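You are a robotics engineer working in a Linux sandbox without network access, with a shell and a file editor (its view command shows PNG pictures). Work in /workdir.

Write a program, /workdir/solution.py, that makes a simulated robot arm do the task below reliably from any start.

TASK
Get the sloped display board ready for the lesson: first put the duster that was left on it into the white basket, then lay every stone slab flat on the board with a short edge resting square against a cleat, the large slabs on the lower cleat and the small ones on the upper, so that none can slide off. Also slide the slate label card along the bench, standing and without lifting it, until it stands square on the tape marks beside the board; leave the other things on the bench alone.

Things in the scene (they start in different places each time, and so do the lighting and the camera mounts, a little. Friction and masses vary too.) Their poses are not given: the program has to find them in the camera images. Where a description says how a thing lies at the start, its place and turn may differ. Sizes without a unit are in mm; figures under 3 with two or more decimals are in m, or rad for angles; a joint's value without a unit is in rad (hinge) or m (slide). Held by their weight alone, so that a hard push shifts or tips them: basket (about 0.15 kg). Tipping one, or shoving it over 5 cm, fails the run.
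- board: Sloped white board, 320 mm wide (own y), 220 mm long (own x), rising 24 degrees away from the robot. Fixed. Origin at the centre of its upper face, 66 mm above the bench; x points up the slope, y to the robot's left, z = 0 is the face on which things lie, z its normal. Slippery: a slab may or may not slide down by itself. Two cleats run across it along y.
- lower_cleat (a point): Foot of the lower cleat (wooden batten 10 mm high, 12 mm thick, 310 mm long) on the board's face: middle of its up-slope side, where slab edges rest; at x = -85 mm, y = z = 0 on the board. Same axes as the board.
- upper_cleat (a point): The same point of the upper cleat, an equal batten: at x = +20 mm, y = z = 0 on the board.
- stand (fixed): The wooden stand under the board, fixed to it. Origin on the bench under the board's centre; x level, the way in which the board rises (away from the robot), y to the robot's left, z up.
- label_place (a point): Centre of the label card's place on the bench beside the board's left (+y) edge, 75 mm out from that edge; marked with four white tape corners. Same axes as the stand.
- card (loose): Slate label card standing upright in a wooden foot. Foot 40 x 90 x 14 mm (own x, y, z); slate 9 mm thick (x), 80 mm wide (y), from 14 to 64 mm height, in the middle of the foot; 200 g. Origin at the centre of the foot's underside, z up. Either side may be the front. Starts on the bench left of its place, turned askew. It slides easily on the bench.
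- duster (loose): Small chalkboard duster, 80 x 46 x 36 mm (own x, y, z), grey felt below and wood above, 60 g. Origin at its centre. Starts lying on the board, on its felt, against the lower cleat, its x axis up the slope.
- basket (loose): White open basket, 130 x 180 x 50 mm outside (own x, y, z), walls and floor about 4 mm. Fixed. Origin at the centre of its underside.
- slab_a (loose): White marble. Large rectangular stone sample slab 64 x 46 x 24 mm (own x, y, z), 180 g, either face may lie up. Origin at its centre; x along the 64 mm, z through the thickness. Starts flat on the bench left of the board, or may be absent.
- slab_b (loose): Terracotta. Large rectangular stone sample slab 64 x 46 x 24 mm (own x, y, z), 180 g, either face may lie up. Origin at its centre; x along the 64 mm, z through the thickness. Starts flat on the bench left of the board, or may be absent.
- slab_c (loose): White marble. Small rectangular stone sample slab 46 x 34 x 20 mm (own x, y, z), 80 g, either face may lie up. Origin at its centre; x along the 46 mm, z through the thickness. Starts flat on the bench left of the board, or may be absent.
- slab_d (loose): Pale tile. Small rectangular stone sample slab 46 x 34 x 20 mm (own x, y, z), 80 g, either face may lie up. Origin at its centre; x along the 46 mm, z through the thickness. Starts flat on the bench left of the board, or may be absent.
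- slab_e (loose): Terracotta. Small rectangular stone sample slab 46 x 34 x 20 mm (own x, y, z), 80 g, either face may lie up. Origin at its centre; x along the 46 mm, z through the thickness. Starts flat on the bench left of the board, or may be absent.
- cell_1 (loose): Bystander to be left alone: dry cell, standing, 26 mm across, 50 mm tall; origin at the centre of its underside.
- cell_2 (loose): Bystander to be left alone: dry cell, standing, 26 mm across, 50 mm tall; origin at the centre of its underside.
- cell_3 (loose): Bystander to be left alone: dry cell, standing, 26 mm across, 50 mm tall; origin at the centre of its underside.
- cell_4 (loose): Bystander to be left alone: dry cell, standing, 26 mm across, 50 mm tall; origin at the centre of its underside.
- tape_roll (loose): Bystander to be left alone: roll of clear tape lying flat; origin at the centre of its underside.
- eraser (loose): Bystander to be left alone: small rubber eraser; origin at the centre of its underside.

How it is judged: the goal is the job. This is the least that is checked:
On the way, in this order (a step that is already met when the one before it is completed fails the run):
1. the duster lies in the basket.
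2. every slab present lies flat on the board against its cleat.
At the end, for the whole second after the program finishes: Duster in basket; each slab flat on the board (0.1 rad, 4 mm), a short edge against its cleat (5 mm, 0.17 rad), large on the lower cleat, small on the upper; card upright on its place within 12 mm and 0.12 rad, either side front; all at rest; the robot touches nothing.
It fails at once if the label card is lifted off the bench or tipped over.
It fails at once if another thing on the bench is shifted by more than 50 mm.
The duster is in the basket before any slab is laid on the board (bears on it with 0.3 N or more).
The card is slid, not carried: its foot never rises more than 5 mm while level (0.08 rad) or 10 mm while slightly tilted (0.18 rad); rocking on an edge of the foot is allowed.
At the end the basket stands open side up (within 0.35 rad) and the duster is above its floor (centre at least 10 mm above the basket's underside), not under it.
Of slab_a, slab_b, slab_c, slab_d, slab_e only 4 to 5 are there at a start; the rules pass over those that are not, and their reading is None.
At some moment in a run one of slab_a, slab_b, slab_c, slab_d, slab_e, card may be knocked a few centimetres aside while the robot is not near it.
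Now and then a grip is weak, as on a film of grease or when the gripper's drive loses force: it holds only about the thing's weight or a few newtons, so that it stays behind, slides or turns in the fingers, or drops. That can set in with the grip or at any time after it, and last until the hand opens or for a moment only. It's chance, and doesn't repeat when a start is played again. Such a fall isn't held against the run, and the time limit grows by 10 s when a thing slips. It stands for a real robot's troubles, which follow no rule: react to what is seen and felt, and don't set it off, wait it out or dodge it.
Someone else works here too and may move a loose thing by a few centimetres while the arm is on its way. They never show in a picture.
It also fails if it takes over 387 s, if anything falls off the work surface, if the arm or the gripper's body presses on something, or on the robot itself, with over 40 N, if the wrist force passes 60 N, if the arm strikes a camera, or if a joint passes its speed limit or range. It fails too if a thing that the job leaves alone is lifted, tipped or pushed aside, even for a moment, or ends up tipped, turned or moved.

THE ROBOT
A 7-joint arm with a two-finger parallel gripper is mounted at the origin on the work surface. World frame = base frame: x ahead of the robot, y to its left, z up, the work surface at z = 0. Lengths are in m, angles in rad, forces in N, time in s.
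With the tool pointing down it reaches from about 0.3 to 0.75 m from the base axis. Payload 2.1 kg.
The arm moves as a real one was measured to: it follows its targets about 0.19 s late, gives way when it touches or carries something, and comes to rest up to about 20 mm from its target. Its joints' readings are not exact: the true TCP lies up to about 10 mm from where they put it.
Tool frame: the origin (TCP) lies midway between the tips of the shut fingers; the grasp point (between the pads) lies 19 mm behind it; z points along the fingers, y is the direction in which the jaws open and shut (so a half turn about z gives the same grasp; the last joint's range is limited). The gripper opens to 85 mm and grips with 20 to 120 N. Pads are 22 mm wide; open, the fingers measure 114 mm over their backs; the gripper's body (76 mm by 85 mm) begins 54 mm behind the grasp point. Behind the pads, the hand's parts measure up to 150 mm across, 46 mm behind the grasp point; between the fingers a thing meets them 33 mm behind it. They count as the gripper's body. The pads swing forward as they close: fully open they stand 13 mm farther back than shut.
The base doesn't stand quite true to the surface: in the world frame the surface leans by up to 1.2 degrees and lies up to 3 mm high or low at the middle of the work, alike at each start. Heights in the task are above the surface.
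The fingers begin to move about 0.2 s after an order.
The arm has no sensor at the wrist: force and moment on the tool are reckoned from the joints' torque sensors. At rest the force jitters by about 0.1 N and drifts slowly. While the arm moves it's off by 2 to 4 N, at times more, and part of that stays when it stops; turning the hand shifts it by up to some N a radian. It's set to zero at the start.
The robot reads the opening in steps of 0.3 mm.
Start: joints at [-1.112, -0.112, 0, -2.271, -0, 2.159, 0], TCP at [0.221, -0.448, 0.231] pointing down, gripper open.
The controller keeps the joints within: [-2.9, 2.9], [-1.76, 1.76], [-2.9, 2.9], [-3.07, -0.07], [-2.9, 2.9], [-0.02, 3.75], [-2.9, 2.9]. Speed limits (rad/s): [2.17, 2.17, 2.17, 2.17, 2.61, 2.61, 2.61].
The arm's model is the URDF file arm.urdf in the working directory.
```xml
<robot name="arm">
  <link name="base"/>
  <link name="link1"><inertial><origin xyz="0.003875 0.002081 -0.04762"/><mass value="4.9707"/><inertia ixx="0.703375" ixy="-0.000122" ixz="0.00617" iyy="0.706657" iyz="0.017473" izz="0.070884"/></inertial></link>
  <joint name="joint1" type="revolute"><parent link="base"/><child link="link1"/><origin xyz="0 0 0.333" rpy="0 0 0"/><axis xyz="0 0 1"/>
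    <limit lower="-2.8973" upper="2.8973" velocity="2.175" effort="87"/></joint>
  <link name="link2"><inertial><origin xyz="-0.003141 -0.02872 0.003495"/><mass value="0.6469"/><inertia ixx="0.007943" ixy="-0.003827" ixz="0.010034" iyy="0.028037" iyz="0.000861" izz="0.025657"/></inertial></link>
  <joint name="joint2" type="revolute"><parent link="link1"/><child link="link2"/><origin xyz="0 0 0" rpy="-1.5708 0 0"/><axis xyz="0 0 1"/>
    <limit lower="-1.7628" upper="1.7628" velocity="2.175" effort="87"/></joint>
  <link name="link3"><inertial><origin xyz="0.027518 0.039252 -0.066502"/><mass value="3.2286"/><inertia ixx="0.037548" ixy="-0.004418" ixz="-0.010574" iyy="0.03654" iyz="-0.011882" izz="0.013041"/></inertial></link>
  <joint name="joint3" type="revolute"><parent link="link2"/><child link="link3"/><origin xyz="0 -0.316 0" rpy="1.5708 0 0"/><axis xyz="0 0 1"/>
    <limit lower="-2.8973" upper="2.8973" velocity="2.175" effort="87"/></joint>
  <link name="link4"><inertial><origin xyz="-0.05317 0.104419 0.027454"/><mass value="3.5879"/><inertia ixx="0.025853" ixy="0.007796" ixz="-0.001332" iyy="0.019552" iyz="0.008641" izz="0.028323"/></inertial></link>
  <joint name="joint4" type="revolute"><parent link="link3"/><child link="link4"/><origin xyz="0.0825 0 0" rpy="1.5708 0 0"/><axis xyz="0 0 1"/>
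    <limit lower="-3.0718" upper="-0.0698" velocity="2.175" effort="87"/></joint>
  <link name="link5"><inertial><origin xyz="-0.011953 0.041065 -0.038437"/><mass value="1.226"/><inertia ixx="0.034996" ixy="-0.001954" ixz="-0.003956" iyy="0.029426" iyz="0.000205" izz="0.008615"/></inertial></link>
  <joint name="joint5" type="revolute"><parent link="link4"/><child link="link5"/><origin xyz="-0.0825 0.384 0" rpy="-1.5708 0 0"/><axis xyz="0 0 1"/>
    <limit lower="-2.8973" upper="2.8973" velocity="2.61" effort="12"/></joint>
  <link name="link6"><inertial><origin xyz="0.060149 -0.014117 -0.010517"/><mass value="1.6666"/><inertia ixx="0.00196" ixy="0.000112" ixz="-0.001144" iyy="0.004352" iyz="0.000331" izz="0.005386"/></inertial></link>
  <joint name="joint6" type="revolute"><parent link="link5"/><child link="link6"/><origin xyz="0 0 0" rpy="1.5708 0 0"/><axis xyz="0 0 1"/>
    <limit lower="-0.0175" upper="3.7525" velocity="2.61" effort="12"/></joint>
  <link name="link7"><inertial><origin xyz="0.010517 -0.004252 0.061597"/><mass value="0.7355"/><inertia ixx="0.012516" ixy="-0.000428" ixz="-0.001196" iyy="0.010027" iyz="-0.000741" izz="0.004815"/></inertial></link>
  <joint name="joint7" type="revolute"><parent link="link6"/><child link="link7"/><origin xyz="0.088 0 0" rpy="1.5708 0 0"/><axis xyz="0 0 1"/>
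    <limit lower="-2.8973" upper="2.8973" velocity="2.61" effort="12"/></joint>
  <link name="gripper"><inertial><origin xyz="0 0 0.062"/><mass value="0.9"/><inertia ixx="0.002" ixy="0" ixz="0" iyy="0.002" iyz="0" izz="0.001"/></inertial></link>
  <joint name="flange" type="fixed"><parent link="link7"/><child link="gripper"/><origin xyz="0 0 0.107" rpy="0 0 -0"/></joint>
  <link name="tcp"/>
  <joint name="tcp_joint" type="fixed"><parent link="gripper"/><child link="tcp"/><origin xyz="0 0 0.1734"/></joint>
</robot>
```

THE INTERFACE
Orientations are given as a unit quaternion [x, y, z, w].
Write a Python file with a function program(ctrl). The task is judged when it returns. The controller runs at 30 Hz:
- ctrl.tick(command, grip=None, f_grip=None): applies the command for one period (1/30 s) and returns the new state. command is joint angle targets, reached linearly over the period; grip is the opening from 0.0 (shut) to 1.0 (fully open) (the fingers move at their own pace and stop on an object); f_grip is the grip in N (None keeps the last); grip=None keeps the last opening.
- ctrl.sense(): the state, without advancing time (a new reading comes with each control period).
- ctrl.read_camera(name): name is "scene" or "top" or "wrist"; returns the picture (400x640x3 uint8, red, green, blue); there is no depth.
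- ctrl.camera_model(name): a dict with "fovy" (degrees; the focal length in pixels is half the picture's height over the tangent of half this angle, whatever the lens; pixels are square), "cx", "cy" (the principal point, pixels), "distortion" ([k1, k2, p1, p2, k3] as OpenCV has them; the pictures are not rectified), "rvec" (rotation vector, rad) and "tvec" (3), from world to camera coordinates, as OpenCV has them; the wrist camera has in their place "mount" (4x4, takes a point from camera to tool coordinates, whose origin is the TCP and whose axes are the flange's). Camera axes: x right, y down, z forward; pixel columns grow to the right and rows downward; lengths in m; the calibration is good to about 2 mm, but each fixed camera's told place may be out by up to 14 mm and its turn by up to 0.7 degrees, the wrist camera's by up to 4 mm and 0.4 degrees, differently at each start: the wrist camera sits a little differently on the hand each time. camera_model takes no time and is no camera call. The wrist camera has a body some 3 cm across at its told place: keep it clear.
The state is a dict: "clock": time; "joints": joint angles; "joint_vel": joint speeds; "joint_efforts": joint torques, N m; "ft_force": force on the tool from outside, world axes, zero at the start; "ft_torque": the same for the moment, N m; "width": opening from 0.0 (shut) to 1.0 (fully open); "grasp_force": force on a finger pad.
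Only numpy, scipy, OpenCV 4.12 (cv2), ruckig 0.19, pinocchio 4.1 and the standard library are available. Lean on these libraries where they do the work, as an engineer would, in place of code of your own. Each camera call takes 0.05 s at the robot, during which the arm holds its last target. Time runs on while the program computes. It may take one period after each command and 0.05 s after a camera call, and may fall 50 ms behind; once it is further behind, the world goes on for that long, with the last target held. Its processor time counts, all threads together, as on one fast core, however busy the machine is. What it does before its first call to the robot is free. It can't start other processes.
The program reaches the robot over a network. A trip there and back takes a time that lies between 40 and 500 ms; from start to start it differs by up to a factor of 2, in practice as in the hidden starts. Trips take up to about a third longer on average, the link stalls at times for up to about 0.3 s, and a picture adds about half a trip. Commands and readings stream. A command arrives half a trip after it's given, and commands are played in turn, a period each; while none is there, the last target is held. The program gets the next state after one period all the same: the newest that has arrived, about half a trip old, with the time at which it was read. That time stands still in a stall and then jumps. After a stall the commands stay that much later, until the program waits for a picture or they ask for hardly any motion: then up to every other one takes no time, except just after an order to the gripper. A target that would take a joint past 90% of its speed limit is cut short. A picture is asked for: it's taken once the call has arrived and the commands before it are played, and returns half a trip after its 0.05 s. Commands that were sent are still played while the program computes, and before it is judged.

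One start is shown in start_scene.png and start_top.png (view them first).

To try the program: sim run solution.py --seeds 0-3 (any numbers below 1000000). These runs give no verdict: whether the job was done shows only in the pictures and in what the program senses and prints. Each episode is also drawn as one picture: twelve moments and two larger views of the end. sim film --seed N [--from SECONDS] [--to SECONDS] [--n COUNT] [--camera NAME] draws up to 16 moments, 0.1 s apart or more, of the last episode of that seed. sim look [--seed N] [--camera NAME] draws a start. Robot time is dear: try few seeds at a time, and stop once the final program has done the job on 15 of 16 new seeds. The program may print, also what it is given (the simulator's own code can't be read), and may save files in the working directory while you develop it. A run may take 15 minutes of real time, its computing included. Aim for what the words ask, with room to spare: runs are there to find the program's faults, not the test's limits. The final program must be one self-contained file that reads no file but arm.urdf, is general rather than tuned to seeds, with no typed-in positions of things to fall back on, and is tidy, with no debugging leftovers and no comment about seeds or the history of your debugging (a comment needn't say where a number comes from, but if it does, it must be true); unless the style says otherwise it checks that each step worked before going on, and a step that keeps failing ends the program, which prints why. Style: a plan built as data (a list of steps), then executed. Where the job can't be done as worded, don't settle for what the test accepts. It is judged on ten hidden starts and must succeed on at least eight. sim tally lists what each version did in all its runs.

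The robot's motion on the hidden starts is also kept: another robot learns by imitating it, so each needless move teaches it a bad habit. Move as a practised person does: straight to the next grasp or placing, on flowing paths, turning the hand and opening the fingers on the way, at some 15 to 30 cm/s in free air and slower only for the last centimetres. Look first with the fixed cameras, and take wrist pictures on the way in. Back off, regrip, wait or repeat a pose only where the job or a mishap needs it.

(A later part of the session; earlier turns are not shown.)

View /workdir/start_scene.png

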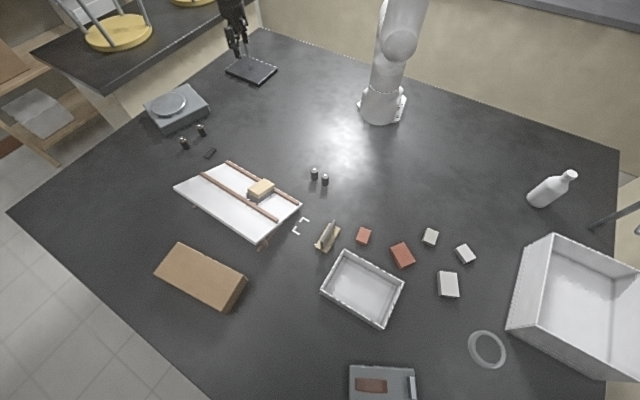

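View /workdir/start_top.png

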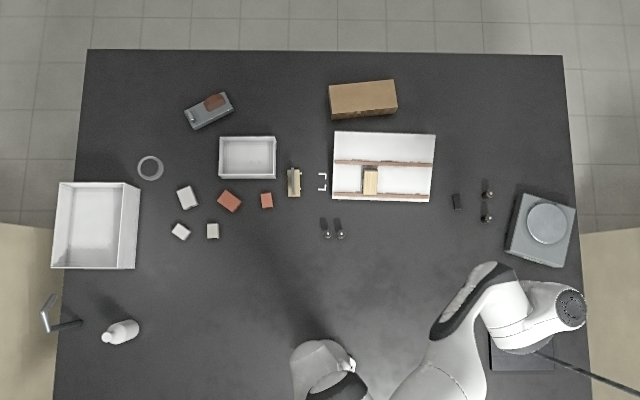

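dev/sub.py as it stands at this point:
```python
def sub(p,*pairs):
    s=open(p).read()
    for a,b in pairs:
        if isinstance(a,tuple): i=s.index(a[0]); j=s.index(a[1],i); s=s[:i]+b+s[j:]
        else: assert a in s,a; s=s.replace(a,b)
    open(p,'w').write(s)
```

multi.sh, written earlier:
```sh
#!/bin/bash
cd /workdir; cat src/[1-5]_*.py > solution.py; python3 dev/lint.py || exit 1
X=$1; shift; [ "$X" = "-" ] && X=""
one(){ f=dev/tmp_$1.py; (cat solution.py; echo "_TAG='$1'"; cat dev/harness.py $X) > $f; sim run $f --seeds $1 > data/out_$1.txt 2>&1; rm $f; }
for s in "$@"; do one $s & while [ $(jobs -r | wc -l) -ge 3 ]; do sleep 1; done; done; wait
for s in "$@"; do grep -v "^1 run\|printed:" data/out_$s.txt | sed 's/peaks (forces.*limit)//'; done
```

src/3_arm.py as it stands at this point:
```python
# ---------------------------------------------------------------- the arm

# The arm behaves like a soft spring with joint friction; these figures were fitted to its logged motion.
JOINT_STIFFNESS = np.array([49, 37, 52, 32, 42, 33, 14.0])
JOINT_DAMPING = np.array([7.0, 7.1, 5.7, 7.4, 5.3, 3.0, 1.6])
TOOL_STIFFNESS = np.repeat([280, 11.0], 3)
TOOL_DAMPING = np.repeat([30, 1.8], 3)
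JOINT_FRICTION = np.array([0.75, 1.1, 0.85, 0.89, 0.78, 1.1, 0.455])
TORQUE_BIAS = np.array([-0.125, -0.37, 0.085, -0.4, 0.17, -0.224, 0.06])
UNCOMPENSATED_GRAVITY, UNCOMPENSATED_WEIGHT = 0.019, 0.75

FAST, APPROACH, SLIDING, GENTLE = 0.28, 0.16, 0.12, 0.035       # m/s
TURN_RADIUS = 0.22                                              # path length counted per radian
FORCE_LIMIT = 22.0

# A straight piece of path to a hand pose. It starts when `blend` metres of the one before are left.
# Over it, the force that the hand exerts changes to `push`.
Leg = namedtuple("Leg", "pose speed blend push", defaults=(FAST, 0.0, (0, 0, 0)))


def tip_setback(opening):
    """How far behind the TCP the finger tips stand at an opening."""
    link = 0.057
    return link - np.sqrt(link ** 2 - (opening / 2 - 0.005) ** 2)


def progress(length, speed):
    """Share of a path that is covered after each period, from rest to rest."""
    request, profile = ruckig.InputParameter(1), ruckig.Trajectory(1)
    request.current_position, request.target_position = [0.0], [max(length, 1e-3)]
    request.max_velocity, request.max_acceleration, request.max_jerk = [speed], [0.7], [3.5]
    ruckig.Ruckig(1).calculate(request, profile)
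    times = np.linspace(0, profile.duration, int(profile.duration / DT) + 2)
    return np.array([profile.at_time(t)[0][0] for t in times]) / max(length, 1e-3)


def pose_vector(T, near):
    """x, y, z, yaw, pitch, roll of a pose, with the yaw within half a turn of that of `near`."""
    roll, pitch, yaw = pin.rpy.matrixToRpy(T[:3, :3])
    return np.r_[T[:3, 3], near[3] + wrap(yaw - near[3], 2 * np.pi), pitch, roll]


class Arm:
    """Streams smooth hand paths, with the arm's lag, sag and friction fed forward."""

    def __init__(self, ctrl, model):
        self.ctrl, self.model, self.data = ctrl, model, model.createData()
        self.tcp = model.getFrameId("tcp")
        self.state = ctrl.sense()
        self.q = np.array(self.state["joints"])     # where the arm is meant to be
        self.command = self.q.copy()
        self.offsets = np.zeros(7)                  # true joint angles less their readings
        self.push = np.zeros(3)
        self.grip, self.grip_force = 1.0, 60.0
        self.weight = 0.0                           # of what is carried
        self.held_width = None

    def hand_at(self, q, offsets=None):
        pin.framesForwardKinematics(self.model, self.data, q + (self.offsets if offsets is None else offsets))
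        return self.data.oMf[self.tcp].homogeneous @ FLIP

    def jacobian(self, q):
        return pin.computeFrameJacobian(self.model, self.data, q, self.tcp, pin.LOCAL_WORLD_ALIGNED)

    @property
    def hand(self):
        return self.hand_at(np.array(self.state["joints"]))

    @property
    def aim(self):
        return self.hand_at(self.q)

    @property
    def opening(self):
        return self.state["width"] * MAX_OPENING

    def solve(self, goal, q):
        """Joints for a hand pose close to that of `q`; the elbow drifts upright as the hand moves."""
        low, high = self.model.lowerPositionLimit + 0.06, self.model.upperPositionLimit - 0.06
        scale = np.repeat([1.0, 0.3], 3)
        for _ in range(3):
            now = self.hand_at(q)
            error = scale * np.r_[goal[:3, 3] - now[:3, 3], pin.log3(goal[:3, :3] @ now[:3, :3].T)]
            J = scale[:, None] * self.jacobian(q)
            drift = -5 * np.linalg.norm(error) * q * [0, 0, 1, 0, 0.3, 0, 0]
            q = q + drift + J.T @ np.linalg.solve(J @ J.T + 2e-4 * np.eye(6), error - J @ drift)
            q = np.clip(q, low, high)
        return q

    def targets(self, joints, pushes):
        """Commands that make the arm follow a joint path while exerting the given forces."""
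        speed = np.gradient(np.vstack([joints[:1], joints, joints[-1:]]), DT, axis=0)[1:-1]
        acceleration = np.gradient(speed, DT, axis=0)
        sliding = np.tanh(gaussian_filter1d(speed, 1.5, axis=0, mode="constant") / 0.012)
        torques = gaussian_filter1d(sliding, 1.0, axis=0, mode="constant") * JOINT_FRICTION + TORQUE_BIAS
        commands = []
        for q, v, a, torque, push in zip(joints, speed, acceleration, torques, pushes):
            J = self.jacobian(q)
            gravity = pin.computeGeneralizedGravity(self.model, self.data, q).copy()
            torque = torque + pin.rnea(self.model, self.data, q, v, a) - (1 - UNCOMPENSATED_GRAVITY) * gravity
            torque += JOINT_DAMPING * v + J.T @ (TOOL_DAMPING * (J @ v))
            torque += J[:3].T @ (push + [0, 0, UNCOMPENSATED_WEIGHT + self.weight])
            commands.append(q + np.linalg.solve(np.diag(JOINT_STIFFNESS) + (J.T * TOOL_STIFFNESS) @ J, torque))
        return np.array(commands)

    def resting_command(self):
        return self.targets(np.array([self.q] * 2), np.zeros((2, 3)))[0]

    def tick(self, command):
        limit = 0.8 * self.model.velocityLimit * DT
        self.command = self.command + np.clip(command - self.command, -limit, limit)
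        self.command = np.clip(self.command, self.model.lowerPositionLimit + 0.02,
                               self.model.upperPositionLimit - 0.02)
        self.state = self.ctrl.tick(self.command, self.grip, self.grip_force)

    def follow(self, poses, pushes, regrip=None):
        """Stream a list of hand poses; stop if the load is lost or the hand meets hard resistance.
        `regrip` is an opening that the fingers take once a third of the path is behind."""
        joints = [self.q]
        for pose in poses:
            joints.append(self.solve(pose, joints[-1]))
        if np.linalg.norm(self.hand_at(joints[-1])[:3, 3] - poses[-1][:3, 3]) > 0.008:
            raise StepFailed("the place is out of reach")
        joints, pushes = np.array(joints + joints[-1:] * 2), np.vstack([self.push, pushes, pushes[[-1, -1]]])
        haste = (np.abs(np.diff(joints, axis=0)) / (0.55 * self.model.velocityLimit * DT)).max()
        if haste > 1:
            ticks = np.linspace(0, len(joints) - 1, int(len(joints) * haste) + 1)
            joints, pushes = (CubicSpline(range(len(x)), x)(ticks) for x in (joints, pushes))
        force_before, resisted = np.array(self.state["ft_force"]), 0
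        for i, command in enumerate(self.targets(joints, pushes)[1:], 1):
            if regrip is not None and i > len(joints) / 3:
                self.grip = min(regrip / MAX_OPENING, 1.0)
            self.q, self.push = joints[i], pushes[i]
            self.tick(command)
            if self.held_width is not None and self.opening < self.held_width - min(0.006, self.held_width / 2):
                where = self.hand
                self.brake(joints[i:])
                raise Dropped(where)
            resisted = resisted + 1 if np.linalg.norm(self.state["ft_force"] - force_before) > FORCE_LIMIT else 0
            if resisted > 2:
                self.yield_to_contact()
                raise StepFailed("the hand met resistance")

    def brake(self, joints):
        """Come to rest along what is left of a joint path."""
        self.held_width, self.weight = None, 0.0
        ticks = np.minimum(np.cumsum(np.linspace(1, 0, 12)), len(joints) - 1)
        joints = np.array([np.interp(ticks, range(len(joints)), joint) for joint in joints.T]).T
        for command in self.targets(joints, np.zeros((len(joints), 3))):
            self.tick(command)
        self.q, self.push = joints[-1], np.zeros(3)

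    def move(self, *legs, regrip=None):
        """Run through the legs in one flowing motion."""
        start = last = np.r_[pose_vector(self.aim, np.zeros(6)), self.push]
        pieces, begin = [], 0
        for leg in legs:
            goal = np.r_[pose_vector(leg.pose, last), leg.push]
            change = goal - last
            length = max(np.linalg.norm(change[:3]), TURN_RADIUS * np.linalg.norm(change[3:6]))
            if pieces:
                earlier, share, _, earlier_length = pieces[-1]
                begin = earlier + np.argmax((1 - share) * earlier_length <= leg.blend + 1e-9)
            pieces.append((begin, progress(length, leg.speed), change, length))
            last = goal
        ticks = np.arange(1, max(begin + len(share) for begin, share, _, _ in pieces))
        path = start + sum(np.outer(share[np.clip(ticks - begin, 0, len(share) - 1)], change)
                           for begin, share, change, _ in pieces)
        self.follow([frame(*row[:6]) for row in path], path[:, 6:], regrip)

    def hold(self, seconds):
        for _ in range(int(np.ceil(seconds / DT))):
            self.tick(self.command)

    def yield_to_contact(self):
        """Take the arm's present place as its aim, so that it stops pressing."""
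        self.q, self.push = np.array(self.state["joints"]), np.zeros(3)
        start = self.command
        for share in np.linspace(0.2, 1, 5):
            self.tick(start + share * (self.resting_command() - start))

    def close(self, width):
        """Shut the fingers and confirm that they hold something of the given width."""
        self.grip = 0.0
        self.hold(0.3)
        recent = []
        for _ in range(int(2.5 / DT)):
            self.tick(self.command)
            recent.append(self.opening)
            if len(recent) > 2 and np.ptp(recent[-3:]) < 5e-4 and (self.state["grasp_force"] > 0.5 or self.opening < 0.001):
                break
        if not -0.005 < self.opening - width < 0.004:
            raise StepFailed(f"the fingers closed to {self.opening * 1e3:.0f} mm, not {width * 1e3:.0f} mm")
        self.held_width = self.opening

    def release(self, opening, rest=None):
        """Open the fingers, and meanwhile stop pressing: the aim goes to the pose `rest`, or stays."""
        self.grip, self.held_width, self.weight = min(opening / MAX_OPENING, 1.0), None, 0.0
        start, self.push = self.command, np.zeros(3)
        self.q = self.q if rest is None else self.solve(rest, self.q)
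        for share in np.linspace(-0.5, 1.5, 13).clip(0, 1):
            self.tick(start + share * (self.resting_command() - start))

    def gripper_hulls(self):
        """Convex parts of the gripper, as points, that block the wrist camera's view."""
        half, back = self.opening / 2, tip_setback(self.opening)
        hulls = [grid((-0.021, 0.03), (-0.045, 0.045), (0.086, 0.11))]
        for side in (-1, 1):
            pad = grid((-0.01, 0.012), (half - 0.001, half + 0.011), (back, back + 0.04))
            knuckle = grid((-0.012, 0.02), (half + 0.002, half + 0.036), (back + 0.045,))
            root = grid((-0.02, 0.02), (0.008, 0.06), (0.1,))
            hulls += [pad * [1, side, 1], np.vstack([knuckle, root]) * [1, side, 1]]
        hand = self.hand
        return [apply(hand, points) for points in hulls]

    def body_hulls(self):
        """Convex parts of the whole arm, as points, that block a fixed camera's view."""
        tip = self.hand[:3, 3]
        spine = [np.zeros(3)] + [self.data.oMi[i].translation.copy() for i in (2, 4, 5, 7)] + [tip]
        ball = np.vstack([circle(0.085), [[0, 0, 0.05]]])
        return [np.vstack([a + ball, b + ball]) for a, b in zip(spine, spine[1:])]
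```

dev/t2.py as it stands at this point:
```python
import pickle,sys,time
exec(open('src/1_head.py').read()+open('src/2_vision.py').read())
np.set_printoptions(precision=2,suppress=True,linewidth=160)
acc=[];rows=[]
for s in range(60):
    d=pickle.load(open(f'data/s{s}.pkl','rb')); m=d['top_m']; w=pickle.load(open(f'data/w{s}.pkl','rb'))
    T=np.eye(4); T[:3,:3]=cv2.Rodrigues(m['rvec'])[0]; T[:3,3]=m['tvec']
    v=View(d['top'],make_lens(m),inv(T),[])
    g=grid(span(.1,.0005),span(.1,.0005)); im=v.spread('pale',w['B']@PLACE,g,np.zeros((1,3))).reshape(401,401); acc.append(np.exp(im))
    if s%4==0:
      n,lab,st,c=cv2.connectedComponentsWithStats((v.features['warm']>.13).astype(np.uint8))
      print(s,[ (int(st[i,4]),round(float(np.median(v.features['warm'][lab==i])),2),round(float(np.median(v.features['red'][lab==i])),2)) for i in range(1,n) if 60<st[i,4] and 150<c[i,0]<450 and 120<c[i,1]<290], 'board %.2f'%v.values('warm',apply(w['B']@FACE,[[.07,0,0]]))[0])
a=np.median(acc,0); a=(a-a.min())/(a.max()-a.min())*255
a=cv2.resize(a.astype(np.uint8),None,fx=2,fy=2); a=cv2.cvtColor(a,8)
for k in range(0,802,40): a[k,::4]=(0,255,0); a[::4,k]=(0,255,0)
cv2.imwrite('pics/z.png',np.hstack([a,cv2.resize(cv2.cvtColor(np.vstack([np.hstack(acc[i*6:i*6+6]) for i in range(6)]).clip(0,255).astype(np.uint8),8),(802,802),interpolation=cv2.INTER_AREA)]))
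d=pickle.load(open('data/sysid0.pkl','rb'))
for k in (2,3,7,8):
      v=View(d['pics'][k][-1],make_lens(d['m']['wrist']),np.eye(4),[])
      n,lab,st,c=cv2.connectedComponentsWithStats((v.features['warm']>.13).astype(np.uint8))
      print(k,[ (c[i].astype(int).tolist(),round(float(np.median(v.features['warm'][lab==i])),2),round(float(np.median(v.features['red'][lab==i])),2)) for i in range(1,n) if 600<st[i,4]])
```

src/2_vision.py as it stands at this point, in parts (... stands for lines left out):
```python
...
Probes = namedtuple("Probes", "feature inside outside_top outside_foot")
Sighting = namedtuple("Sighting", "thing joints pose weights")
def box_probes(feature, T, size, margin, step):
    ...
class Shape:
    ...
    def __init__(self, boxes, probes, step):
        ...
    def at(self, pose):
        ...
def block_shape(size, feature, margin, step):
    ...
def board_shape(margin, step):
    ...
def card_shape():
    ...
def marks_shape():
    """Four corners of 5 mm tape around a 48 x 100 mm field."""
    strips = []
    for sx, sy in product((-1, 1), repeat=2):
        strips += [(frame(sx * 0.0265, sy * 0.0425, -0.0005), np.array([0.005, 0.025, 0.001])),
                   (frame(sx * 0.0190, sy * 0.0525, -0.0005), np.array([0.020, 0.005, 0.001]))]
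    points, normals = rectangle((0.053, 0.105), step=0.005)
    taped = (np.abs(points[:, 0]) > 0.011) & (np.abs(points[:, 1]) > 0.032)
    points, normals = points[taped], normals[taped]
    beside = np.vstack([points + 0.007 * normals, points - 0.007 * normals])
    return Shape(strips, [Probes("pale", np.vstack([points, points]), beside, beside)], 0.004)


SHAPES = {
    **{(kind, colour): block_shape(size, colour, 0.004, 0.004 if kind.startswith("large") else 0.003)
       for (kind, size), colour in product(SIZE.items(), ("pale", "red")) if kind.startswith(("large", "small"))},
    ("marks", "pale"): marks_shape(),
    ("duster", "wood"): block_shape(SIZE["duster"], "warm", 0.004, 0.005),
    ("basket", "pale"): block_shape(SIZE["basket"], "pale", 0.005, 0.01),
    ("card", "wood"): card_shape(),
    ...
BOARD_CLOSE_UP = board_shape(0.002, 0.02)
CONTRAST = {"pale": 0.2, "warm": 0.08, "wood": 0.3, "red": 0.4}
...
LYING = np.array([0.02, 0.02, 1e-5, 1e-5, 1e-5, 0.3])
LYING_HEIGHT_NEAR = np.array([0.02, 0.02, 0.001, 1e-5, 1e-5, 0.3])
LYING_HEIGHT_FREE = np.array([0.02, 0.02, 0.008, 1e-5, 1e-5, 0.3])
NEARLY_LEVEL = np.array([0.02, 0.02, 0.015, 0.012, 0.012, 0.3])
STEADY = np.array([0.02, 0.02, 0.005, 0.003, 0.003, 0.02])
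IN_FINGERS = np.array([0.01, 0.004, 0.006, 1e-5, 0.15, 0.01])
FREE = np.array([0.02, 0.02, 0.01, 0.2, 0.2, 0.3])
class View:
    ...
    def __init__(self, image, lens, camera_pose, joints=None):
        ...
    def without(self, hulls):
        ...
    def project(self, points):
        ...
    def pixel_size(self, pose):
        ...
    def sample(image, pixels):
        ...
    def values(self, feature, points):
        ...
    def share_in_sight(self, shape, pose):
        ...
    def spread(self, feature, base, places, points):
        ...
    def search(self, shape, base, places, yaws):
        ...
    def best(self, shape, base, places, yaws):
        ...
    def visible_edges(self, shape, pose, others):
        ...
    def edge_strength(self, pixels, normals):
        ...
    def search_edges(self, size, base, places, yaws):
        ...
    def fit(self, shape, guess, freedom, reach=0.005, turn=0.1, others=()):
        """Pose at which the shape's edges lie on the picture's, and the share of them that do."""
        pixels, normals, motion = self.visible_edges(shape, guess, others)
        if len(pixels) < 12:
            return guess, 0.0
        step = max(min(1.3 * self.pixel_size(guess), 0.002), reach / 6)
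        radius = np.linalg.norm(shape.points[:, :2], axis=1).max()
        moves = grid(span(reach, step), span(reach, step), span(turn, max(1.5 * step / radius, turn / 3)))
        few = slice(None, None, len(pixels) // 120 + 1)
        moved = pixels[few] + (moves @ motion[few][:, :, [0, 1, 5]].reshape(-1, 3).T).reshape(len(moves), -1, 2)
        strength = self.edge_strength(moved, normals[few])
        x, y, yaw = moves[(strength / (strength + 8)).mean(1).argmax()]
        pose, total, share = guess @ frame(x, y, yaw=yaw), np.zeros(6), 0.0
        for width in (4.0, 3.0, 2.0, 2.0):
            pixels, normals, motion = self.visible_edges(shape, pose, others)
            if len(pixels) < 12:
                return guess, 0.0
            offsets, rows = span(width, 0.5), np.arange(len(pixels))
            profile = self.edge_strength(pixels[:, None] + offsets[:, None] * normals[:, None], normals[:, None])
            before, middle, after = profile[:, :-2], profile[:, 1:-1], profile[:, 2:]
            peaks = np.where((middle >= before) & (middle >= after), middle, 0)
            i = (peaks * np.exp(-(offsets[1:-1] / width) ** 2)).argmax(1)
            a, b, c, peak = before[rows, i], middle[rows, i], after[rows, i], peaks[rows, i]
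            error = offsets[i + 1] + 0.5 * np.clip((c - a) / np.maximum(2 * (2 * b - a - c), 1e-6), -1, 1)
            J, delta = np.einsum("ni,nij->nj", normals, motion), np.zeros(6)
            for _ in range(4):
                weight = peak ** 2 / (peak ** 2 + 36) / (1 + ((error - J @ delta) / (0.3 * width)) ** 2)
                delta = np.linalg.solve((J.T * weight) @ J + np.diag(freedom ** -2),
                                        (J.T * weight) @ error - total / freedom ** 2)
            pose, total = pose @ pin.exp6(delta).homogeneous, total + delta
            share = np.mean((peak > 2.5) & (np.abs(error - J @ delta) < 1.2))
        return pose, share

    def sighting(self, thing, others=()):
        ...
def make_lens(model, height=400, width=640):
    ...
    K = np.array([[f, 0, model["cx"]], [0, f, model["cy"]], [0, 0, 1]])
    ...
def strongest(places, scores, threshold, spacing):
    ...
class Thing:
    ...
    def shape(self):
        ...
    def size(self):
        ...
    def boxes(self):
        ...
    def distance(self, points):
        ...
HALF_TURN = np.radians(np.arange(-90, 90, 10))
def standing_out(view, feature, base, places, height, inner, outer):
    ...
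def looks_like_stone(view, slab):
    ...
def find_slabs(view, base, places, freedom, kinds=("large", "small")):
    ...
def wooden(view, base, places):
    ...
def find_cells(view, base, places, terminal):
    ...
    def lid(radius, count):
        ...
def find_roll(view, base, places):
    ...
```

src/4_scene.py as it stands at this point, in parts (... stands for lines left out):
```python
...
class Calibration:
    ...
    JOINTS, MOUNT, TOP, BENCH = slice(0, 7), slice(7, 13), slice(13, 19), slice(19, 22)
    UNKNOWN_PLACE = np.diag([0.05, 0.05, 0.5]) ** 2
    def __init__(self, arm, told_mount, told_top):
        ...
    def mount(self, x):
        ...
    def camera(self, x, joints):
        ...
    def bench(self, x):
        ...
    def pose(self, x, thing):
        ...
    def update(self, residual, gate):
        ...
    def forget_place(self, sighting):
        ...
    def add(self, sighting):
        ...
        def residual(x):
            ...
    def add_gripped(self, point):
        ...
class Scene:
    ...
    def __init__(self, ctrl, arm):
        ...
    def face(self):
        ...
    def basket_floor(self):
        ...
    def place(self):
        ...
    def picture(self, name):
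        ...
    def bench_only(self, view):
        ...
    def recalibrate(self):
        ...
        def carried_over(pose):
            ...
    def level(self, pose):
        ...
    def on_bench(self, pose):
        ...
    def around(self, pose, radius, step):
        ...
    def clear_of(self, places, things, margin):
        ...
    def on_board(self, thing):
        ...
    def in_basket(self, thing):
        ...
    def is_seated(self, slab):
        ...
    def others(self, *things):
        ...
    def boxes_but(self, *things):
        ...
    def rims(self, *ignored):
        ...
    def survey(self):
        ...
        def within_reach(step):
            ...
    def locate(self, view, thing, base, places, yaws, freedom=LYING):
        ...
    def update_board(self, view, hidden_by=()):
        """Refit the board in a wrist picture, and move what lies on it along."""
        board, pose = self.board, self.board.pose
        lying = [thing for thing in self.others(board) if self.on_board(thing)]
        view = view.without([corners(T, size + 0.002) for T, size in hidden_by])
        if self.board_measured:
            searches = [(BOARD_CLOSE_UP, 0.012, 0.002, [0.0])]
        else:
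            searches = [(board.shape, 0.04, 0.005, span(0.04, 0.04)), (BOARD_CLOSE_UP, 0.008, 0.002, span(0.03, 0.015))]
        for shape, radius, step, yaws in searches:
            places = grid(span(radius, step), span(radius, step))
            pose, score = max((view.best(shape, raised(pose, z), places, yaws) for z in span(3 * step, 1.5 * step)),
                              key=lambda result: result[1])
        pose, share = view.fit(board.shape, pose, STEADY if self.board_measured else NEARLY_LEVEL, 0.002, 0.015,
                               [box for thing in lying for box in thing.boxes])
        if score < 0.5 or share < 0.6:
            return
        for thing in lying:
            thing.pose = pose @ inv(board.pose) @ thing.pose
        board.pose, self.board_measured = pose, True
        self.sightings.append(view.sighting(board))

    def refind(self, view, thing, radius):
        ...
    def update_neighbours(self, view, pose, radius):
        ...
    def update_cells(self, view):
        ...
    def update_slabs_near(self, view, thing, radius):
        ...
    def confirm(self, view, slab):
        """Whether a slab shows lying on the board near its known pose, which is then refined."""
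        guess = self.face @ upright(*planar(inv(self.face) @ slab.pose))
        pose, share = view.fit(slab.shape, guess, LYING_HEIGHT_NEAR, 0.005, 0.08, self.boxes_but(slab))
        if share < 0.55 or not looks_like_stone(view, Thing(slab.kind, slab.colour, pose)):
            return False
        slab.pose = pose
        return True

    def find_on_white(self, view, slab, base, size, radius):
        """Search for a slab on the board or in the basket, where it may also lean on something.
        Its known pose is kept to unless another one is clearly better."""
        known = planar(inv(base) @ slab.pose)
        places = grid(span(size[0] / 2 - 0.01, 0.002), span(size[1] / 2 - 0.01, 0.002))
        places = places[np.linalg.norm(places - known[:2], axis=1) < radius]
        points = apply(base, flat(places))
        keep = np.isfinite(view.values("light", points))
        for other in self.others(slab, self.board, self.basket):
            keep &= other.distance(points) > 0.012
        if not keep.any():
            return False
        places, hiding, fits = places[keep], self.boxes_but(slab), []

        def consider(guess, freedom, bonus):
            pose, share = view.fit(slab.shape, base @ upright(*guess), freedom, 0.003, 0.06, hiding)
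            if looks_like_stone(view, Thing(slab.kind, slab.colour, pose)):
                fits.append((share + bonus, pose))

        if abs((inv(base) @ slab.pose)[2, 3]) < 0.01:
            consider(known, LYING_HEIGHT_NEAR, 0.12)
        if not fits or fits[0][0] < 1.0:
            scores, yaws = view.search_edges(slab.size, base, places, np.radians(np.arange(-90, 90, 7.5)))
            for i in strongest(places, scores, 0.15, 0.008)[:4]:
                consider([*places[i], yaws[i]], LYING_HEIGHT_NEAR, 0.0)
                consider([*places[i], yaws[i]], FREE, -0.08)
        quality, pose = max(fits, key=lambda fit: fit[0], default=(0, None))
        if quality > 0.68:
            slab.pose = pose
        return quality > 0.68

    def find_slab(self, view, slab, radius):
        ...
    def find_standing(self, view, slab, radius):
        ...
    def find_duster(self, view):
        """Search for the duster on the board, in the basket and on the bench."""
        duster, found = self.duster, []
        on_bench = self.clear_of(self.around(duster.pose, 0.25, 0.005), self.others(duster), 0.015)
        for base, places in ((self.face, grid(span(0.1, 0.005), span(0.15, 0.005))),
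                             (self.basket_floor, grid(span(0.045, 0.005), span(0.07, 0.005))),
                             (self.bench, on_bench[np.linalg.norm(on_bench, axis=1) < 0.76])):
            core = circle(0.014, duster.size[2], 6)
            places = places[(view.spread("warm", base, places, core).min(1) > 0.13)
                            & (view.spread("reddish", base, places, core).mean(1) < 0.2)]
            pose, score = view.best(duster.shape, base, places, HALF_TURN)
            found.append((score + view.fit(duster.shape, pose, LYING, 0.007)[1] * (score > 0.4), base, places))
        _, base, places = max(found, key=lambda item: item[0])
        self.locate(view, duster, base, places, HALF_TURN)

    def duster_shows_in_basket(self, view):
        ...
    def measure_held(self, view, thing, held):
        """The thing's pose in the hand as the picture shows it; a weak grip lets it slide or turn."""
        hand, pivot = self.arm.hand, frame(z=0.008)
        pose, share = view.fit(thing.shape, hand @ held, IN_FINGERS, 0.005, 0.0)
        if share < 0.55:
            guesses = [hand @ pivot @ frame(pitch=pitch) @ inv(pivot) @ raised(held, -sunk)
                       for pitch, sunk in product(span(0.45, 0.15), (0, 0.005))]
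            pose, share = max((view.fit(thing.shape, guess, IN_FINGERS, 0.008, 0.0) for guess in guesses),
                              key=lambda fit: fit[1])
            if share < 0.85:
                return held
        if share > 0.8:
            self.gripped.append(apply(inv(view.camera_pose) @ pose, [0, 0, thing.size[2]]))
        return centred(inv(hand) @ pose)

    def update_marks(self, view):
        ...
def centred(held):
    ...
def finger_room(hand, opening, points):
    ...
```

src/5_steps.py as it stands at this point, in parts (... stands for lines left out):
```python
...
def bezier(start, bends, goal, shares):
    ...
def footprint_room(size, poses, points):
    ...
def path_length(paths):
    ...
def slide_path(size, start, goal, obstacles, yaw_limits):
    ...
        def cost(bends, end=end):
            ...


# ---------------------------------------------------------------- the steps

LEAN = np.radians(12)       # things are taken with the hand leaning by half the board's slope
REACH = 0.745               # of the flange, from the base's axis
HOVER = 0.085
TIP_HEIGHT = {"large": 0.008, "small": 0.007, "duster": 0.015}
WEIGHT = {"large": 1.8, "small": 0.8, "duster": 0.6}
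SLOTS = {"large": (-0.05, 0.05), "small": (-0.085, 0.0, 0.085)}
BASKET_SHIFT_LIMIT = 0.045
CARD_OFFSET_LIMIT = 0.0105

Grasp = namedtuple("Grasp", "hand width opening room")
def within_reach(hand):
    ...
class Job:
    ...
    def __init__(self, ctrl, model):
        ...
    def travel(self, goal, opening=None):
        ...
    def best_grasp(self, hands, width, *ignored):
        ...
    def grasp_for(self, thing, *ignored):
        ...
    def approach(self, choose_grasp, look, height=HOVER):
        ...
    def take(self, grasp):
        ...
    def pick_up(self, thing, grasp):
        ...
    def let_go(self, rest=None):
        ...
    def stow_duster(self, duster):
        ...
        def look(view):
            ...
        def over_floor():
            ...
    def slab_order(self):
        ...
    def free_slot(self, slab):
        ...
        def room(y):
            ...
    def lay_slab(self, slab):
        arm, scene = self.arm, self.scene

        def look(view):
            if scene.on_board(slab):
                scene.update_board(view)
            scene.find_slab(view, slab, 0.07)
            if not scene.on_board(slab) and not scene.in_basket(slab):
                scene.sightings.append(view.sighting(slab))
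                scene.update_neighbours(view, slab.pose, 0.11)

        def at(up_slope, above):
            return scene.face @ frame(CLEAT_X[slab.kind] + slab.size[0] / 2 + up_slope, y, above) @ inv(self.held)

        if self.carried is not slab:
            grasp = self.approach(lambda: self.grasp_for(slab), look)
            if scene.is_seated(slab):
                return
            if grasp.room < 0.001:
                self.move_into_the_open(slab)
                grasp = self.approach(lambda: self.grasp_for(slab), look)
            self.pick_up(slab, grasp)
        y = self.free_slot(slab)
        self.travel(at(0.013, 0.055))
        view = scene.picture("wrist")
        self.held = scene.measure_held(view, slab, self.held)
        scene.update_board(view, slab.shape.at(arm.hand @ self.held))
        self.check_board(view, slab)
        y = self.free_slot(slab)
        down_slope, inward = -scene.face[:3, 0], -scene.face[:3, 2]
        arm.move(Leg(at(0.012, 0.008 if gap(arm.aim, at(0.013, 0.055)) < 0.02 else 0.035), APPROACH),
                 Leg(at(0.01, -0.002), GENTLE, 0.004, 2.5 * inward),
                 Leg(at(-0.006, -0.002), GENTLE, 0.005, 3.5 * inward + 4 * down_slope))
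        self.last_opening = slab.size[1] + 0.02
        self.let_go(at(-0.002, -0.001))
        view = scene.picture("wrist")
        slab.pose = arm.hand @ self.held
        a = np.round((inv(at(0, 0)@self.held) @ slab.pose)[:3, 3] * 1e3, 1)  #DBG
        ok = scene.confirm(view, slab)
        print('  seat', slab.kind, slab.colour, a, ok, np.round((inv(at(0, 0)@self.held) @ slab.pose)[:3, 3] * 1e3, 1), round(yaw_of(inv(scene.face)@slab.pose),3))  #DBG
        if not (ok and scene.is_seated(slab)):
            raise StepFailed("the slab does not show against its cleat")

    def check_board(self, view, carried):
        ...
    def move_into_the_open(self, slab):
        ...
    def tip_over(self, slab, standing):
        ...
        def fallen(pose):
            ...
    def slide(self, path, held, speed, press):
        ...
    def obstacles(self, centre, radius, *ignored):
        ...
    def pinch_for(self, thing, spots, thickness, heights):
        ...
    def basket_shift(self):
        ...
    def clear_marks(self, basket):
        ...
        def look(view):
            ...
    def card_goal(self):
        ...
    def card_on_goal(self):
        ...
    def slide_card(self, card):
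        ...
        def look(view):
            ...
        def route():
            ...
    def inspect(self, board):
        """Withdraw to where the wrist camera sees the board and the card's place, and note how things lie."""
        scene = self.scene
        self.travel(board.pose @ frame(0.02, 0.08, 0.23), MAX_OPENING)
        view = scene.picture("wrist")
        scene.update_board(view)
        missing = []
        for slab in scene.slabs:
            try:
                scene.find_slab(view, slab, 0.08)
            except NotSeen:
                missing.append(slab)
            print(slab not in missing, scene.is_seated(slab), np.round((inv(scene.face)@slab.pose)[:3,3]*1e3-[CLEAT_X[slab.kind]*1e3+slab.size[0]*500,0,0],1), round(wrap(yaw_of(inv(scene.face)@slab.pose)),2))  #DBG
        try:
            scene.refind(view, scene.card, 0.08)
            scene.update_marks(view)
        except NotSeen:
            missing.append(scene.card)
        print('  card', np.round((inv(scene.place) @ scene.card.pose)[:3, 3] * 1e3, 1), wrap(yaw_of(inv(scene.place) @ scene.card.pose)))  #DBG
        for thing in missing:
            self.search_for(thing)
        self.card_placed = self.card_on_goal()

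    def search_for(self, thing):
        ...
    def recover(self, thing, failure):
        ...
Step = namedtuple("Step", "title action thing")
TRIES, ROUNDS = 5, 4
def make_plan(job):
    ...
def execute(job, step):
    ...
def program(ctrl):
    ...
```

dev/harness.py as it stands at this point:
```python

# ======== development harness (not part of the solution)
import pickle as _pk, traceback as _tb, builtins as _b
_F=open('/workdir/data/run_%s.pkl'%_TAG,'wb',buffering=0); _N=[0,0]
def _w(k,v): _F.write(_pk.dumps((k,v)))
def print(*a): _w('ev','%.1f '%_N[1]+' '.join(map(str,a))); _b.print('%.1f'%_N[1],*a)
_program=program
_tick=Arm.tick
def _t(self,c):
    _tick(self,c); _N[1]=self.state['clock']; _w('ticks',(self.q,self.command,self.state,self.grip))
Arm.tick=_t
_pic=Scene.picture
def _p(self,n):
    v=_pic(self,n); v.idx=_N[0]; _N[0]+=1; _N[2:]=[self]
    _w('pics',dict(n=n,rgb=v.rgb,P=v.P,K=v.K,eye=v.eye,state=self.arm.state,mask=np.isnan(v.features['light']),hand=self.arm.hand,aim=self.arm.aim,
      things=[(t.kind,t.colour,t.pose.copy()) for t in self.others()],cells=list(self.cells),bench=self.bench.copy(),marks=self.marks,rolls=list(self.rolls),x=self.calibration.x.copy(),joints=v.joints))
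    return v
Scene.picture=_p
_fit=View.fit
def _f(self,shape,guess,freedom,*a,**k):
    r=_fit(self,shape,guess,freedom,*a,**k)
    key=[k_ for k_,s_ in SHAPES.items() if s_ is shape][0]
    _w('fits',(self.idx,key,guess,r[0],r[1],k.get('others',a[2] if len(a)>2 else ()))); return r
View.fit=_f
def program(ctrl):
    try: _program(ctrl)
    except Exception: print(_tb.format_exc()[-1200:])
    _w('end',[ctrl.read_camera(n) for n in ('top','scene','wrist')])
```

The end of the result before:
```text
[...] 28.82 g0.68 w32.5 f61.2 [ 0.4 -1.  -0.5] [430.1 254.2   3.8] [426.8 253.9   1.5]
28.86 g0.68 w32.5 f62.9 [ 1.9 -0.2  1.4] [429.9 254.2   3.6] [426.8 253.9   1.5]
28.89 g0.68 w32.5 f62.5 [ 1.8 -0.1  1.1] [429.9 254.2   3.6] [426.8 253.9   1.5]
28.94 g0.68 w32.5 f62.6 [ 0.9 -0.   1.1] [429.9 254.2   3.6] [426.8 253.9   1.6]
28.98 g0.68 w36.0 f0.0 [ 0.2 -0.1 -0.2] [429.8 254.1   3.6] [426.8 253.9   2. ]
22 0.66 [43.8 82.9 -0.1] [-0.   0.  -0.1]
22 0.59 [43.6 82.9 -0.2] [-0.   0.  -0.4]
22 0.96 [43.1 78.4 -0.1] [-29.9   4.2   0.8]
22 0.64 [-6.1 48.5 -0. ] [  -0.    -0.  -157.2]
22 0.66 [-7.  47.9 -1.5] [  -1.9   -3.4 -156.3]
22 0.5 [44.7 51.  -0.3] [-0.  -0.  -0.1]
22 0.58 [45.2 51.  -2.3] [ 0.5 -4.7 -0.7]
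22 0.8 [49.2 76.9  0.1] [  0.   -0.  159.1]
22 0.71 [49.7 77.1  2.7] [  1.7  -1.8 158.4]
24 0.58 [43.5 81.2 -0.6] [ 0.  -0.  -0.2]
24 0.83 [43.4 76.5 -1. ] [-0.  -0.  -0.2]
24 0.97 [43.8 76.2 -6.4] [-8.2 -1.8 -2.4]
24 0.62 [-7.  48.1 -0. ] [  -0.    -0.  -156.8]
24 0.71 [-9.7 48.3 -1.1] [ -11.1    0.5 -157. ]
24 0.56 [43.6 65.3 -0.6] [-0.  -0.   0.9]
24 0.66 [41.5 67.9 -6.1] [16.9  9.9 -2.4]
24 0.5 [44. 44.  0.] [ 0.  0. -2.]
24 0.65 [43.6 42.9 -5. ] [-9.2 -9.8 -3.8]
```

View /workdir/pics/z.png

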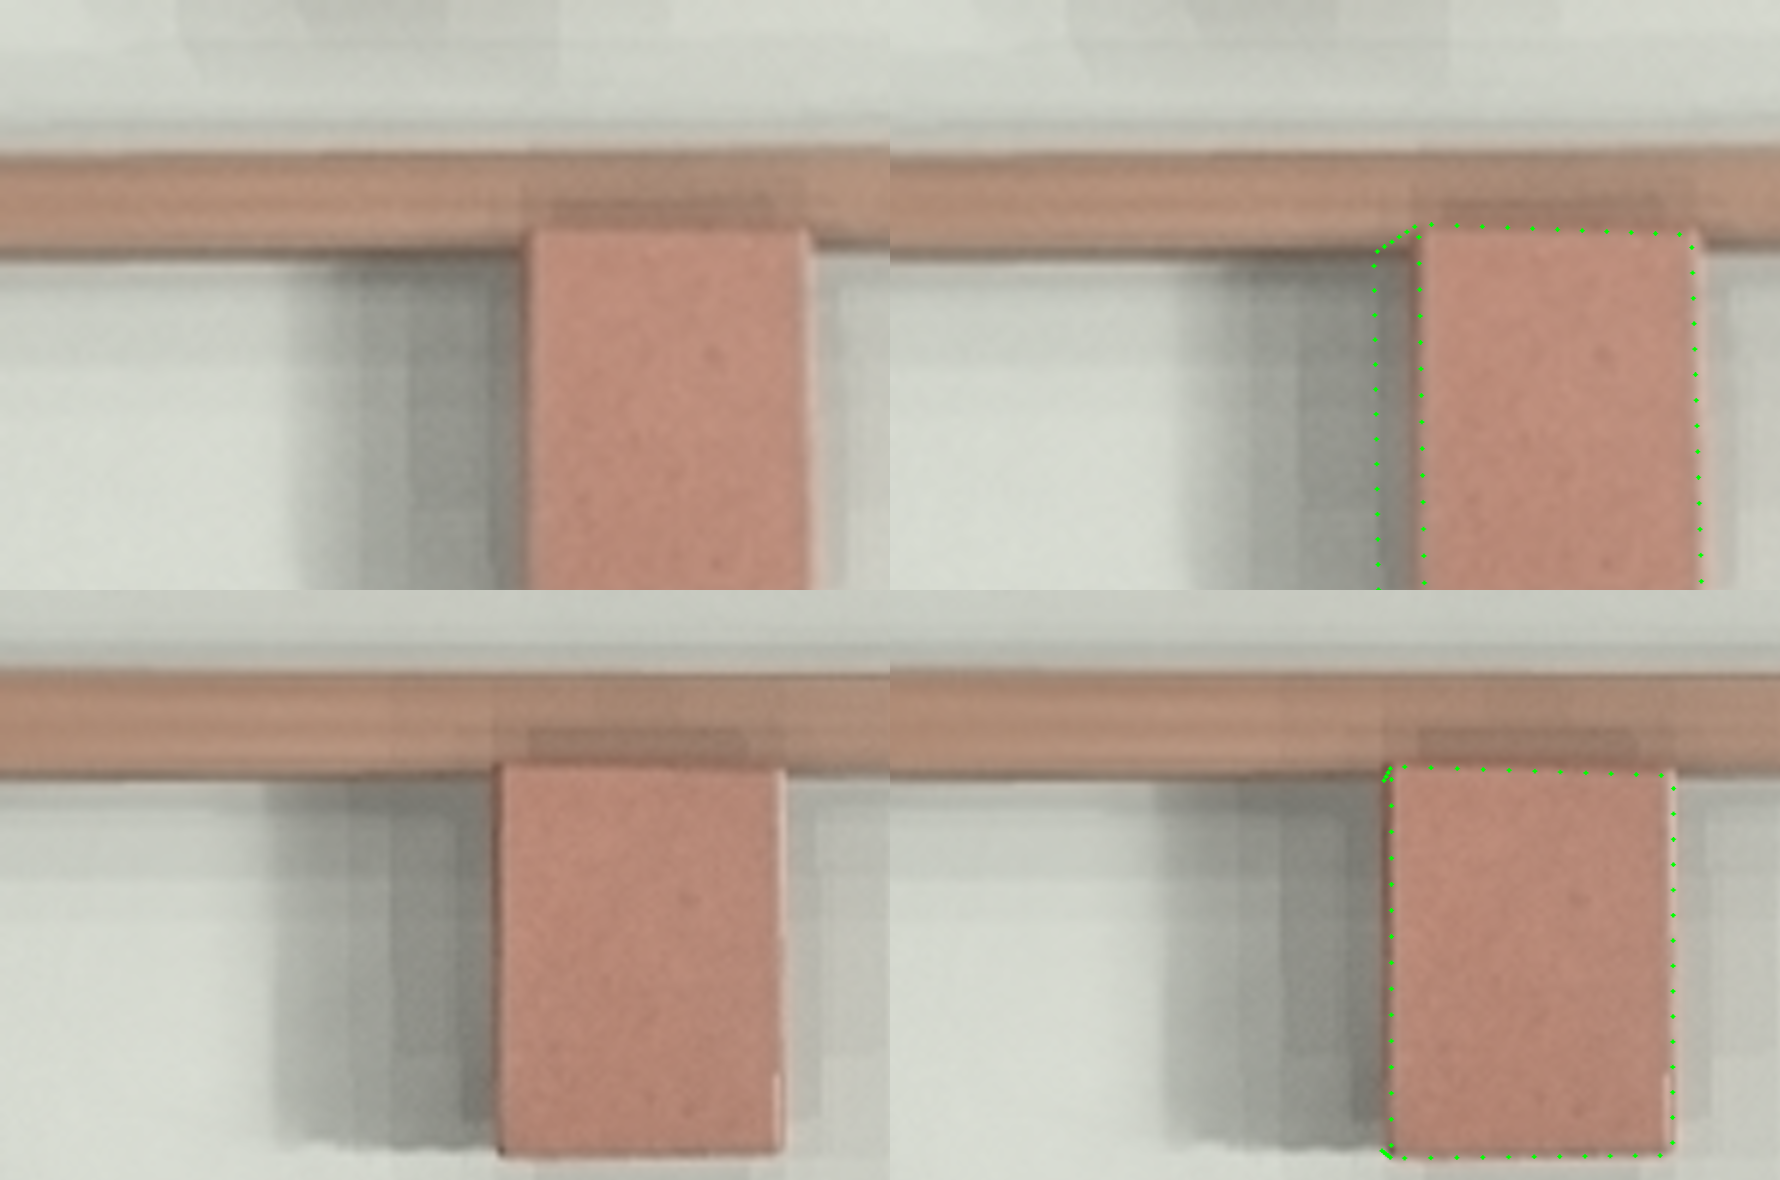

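```bash
cd /workdir; python3 - <<'E'
import sys; sys.path.insert(0,'dev'); from sub import sub
sub('src/3_arm.py',(('        self.grip = 0.0\n','        if not -0.005'),'''        self.grip, openings = 0.0, [self.opening]
        for tick in range(int(2.0 / DT)):
            self.tick(self.command)
            openings.append(self.opening)
            moved = openings[-1] < openings[0] - 0.002 and tick * DT > 0.3
            if moved and np.ptp(openings[-3:]) < 5e-4 and (self.state["grasp_force"] > 1 or self.opening < 0.001):
                break
'''))
sub('src/2_vision.py',("block_shape(size, colour, 0.004,","block_shape(size - BEVEL, colour, 0.004,"),
("SHAPES = {","BEVEL = np.array([0.0007, 0.0007, 0.0003])          # by which a slab's rounded edges look smaller\nSHAPES = {"),
("np.abs(error - J @ delta) < 1.2","np.abs(error - J @ delta) < 1.4"))
sub('src/4_scene.py',(('        if self.board_measured:\n            searches','        for thing in lying:'),'''        hiding = [box for thing in lying for box in thing.boxes]
        share = 0.0
        if self.board_measured:
            pose, share = view.fit(board.shape, pose, STEADY, 0.003, 0.0, hiding)
        if share < 0.8:
            guess = board.pose
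            searches = [(board.shape, 0.04, 0.005, span(0.04, 0.04)), (BOARD_CLOSE_UP, 0.01, 0.002, span(0.03, 0.015))]
            for shape, radius, step, yaws in searches[self.board_measured:]:
                places = grid(span(radius, step), span(radius, step))
                guess, _ = max((view.best(shape, raised(guess, z), places, yaws) for z in span(3 * step, 1.5 * step)),
                               key=lambda result: result[1])
            pose, share = view.fit(board.shape, guess, NEARLY_LEVEL, 0.002, 0.015, hiding)
        if share < (0.85 if self.board_measured and gap(pose, board.pose) > 0.005 else 0.7):
            return
'''),
('''        guess = self.face @ upright(*planar(inv(self.face) @ slab.pose))
''','''        x, y, yaw = planar(inv(self.face) @ slab.pose)
        guess = self.face @ upright(max(x, CLEAT_X[slab.kind] + slab.size[0] / 2), y, yaw)
'''),
("LYING_HEIGHT_NEAR, 0.005, 0.08","LYING_HEIGHT_NEAR, 0.004, 0.08"),
('''        places, hiding, fits = places[keep], self.boxes_but(slab), []

        def consider(guess, freedom, bonus):
            pose, share = view.fit(slab.shape, base @ upright(*guess), freedom, 0.003, 0.06, hiding)
            if looks_like_stone(view, Thing(slab.kind, slab.colour, pose)):
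                fits.append((share + bonus, pose))
''','''        places, hiding, fits = places[keep], self.boxes_but(slab), []
        props = apply(inv(base), self.rims(slab))
        props = apply(base, props[props[:, 2] > 0.005] * [1, 1, 0])

        def consider(guess, bonus):
            pose, share = view.fit(slab.shape, base @ upright(*guess), LYING_HEIGHT_NEAR, 0.003, 0.06, hiding)
            if Thing(slab.kind, slab.colour, pose).distance(props).min() < -0.003:
                pose, share = view.fit(slab.shape, raised(pose, 0.005), FREE, 0.004, 0.06, hiding)
                lowest = apply(inv(base), corners(*slab.shape.at(pose)[0]))[:, 2].min()
                bonus -= 0.05 + (lowest < -0.004)
            if looks_like_stone(view, Thing(slab.kind, slab.colour, pose)):
                fits.append((share + bonus, pose))
'''),
("consider(known, LYING_HEIGHT_NEAR, 0.12)","consider(known, 0.12)"),
('''                consider([*places[i], yaws[i]], LYING_HEIGHT_NEAR, 0.0)
                consider([*places[i], yaws[i]], FREE, -0.08)
''','''                consider([*places[i], yaws[i]], 0.0)
'''),
("        if share < 0.55:\n            guesses","        if share < 0.75:\n            guesses"),
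("            if share < 0.85:\n                return held","            if share < 0.9:\n                return held"),
('''        if share > 0.8:
            self.gripped.append(apply(inv(view.camera_pose) @ pose, [0, 0, thing.size[2]]))
''','''        self.gripped.append(apply(inv(view.camera_pose) @ pose, [0, 0, thing.size[2]]))
'''),
('''            found.append((score + view.fit(duster.shape, pose, LYING, 0.007)[1] * (score > 0.4), base, places))''','''            found.append((score + view.fit(duster.shape, pose, LYING, 0.007)[1] if score else 0, base, places))'''),
)
sub('src/5_steps.py',('{"large": 0.008, "small": 0.007,','{"large": 0.009, "small": 0.008,'))
sub('dev/harness.py',("def program(ctrl):",'''_close=Arm.close
def _c(self,w):
    a=self.aim; _close(self,w); h=self.hand; _w('ev','close %.0f: hand-aim %s w %.1f'%(w*1e3,np.round((inv(a)@h)[:3,3]*1e3,1),self.opening*1e3))
Arm.close=_c
_mh=Scene.measure_held
def _m(self,view,thing,held):
    r=_mh(self,view,thing,held); d=inv(held)@r
    (print if np.linalg.norm(d[:3,3])>.004 or abs(pitch_of(d))>.1 else lambda *a:None)('  held changed',thing.kind,np.round(d[:3,3]*1e3,1),round(pitch_of(d),2))
    return r
Scene.measure_held=_m
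def program(ctrl):'''))
s=open('src/5_steps.py').read()
import re
s=s.replace("""            print(slab not in missing, scene.is_seated(slab), np.round((inv(scene.face)@slab.pose)[:3,3]*1e3-[CLEAT_X[slab.kind]*1e3+slab.size[0]*500,0,0],1), round(wrap(yaw_of(inv(scene.face)@slab.pose)),2))  #DBG
""","")
s=s.replace("""        print('  card', np""","""        print('  slabs', *['%s%s(%.1f %.0f %.2f)' % ('?' * (slab in missing), '!' * (not scene.is_seated(slab)), (inv(scene.face)@slab.pose)[0,3]*1e3-CLEAT_X[slab.kind]*1e3-slab.size[0]*500, (inv(scene.face)@slab.pose)[1,3]*1e3, wrap(yaw_of(inv(scene.face)@slab.pose))) for slab in scene.slabs])  #DBG
        print('  card', np""").replace("        print('  seat',","        (print if not ok or not scene.is_seated(slab) else str.format)('  seat',")
open('src/5_steps.py','w').write(s)
E
time dev/multi.sh - 1 2 4 5 6 8
```

```text
seed 1: ran (84.85 s, 1.14 s of it while the program computed)
  : {'wrist_N': 11.35, 'joint_speed': 0.54}; upsets: ['slab_d knocked at 38.7 s']
    43.5   held changed small [2.6 0.  0.6] -0.19
    81.6   slabs (-0.2 -55 -0.01) (-0.3 -52 -0.01) (-0.1 -130 -0.01) (0.4 85 -0.02) (-0.1 50 -0.01)
    81.6   card [ 0.1 -0.4 -4.5] -0.002804115817700348
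    81.6 The board is ready.
seed 1 drawn, picture: /workdir/pics/film_75_1.png
seed 2: ran (80.23 s, 1.44 s of it while the program computed)
  : {'wrist_N': 14.19, 'joint_speed': 0.57}; upsets: ['basket was moved 19 mm at 7.1 s', 'card knocked at 51.5 s']
    41.5 Trying to lay a small pale slab: it slipped out of the fingers.
    76.5   slabs (-0.4 84 0.01) (-0.4 -51 -0.00) (-0.3 -2 -0.01) (0.0 -88 -0.00)
    76.5   card [-0.1  0.5 -2.6] 0.01215369943413136
    76.5 The board is ready.
seed 2 drawn, picture: /workdir/pics/film_74_2.png
seed 4: ran (78.37 s, 1.81 s of it while the program computed)
  : {'wrist_N': 15.56, 'joint_speed': 0.54}
    38.9   held changed small [4.8 0.  2.9] -0.13
    49.8   held changed large [-1.4  0.   1.5] -0.12
    74.4   slabs (-0.5 -0 0.00) (-0.5 50 0.01) (-0.6 84 -0.01) (-0.1 -86 -0.00) (-0.4 -51 -0.00)
    74.4   card [-0.5 -0.1 -5.1] -0.0005316570790840913
    74.4 The board is ready.
seed 4 drawn, picture: /workdir/pics/film_76_4.png
seed 5: ran (81.94 s, 1.65 s of it while the program computed)
  : {'wrist_N': 16.22, 'joint_speed': 0.55}; upsets: ['card knocked at 54.2 s']
    29.3   held changed small [ 0.8  0.  -4. ] -0.08
    63.6   held changed small [3.6 0.  2.3] -0.08
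    77.8   slabs (-0.3 51 -0.01) (-0.1 85 0.00) (-0.1 -1 -0.00) (-0.2 -50 -0.00) (-0.1 -87 -0.02)
    77.8   card [-4.2  1.2 -3.5] 0.019480710845810156
    77.8 The board is ready.
seed 5 drawn, picture: /workdir/pics/film_77_5.png
seed 6: ran (75.23 s, 1.75 s of it while the program computed)
  : {'wrist_N': 13.45, 'joint_speed': 0.55}; upsets: ['slab_a knocked at 19.1 s']
    29.6 Trying to lay a large pale slab: it slipped out of the fingers.
    47.6   held changed small [ 3.1  0.  -2.3] -0.16
    71.2   slabs (-0.3 -86 -0.01) (-0.4 84 0.01) (-0.6 -52 -0.01) (0.1 -1 0.00)
    71.2   card [-1.7  0.1 -5. ] 0.011616923113574762
    71.2 The board is ready.
seed 6 drawn, picture: /workdir/pics/film_78_6.png
seed 8: ran (71.24 s, 1.3 s of it while the program computed)
  : {'wrist_N': 16.51, 'joint_speed': 0.58}; upsets: ['basket was moved 16 mm at 7.8 s', 'slab_e knocked at 17.0 s']
    19.0   held changed small [4.  0.  3.1] -0.12
    44.1   held changed small [1.2 0.  4.5] -0.02
    67.9   slabs (-0.5 -86 -0.01) (-0.3 84 0.00) (-0.6 -51 -0.00) (-0.1 -1 0.00)
    67.9   card [-2.7  1.1 -2.7] 0.020104119618768568
    67.9 The board is ready.
seed 8 drawn, picture: /workdir/pics/film_79_8.png

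real	2m9.229s
user	0m1.412s
sys	0m0.287s
```

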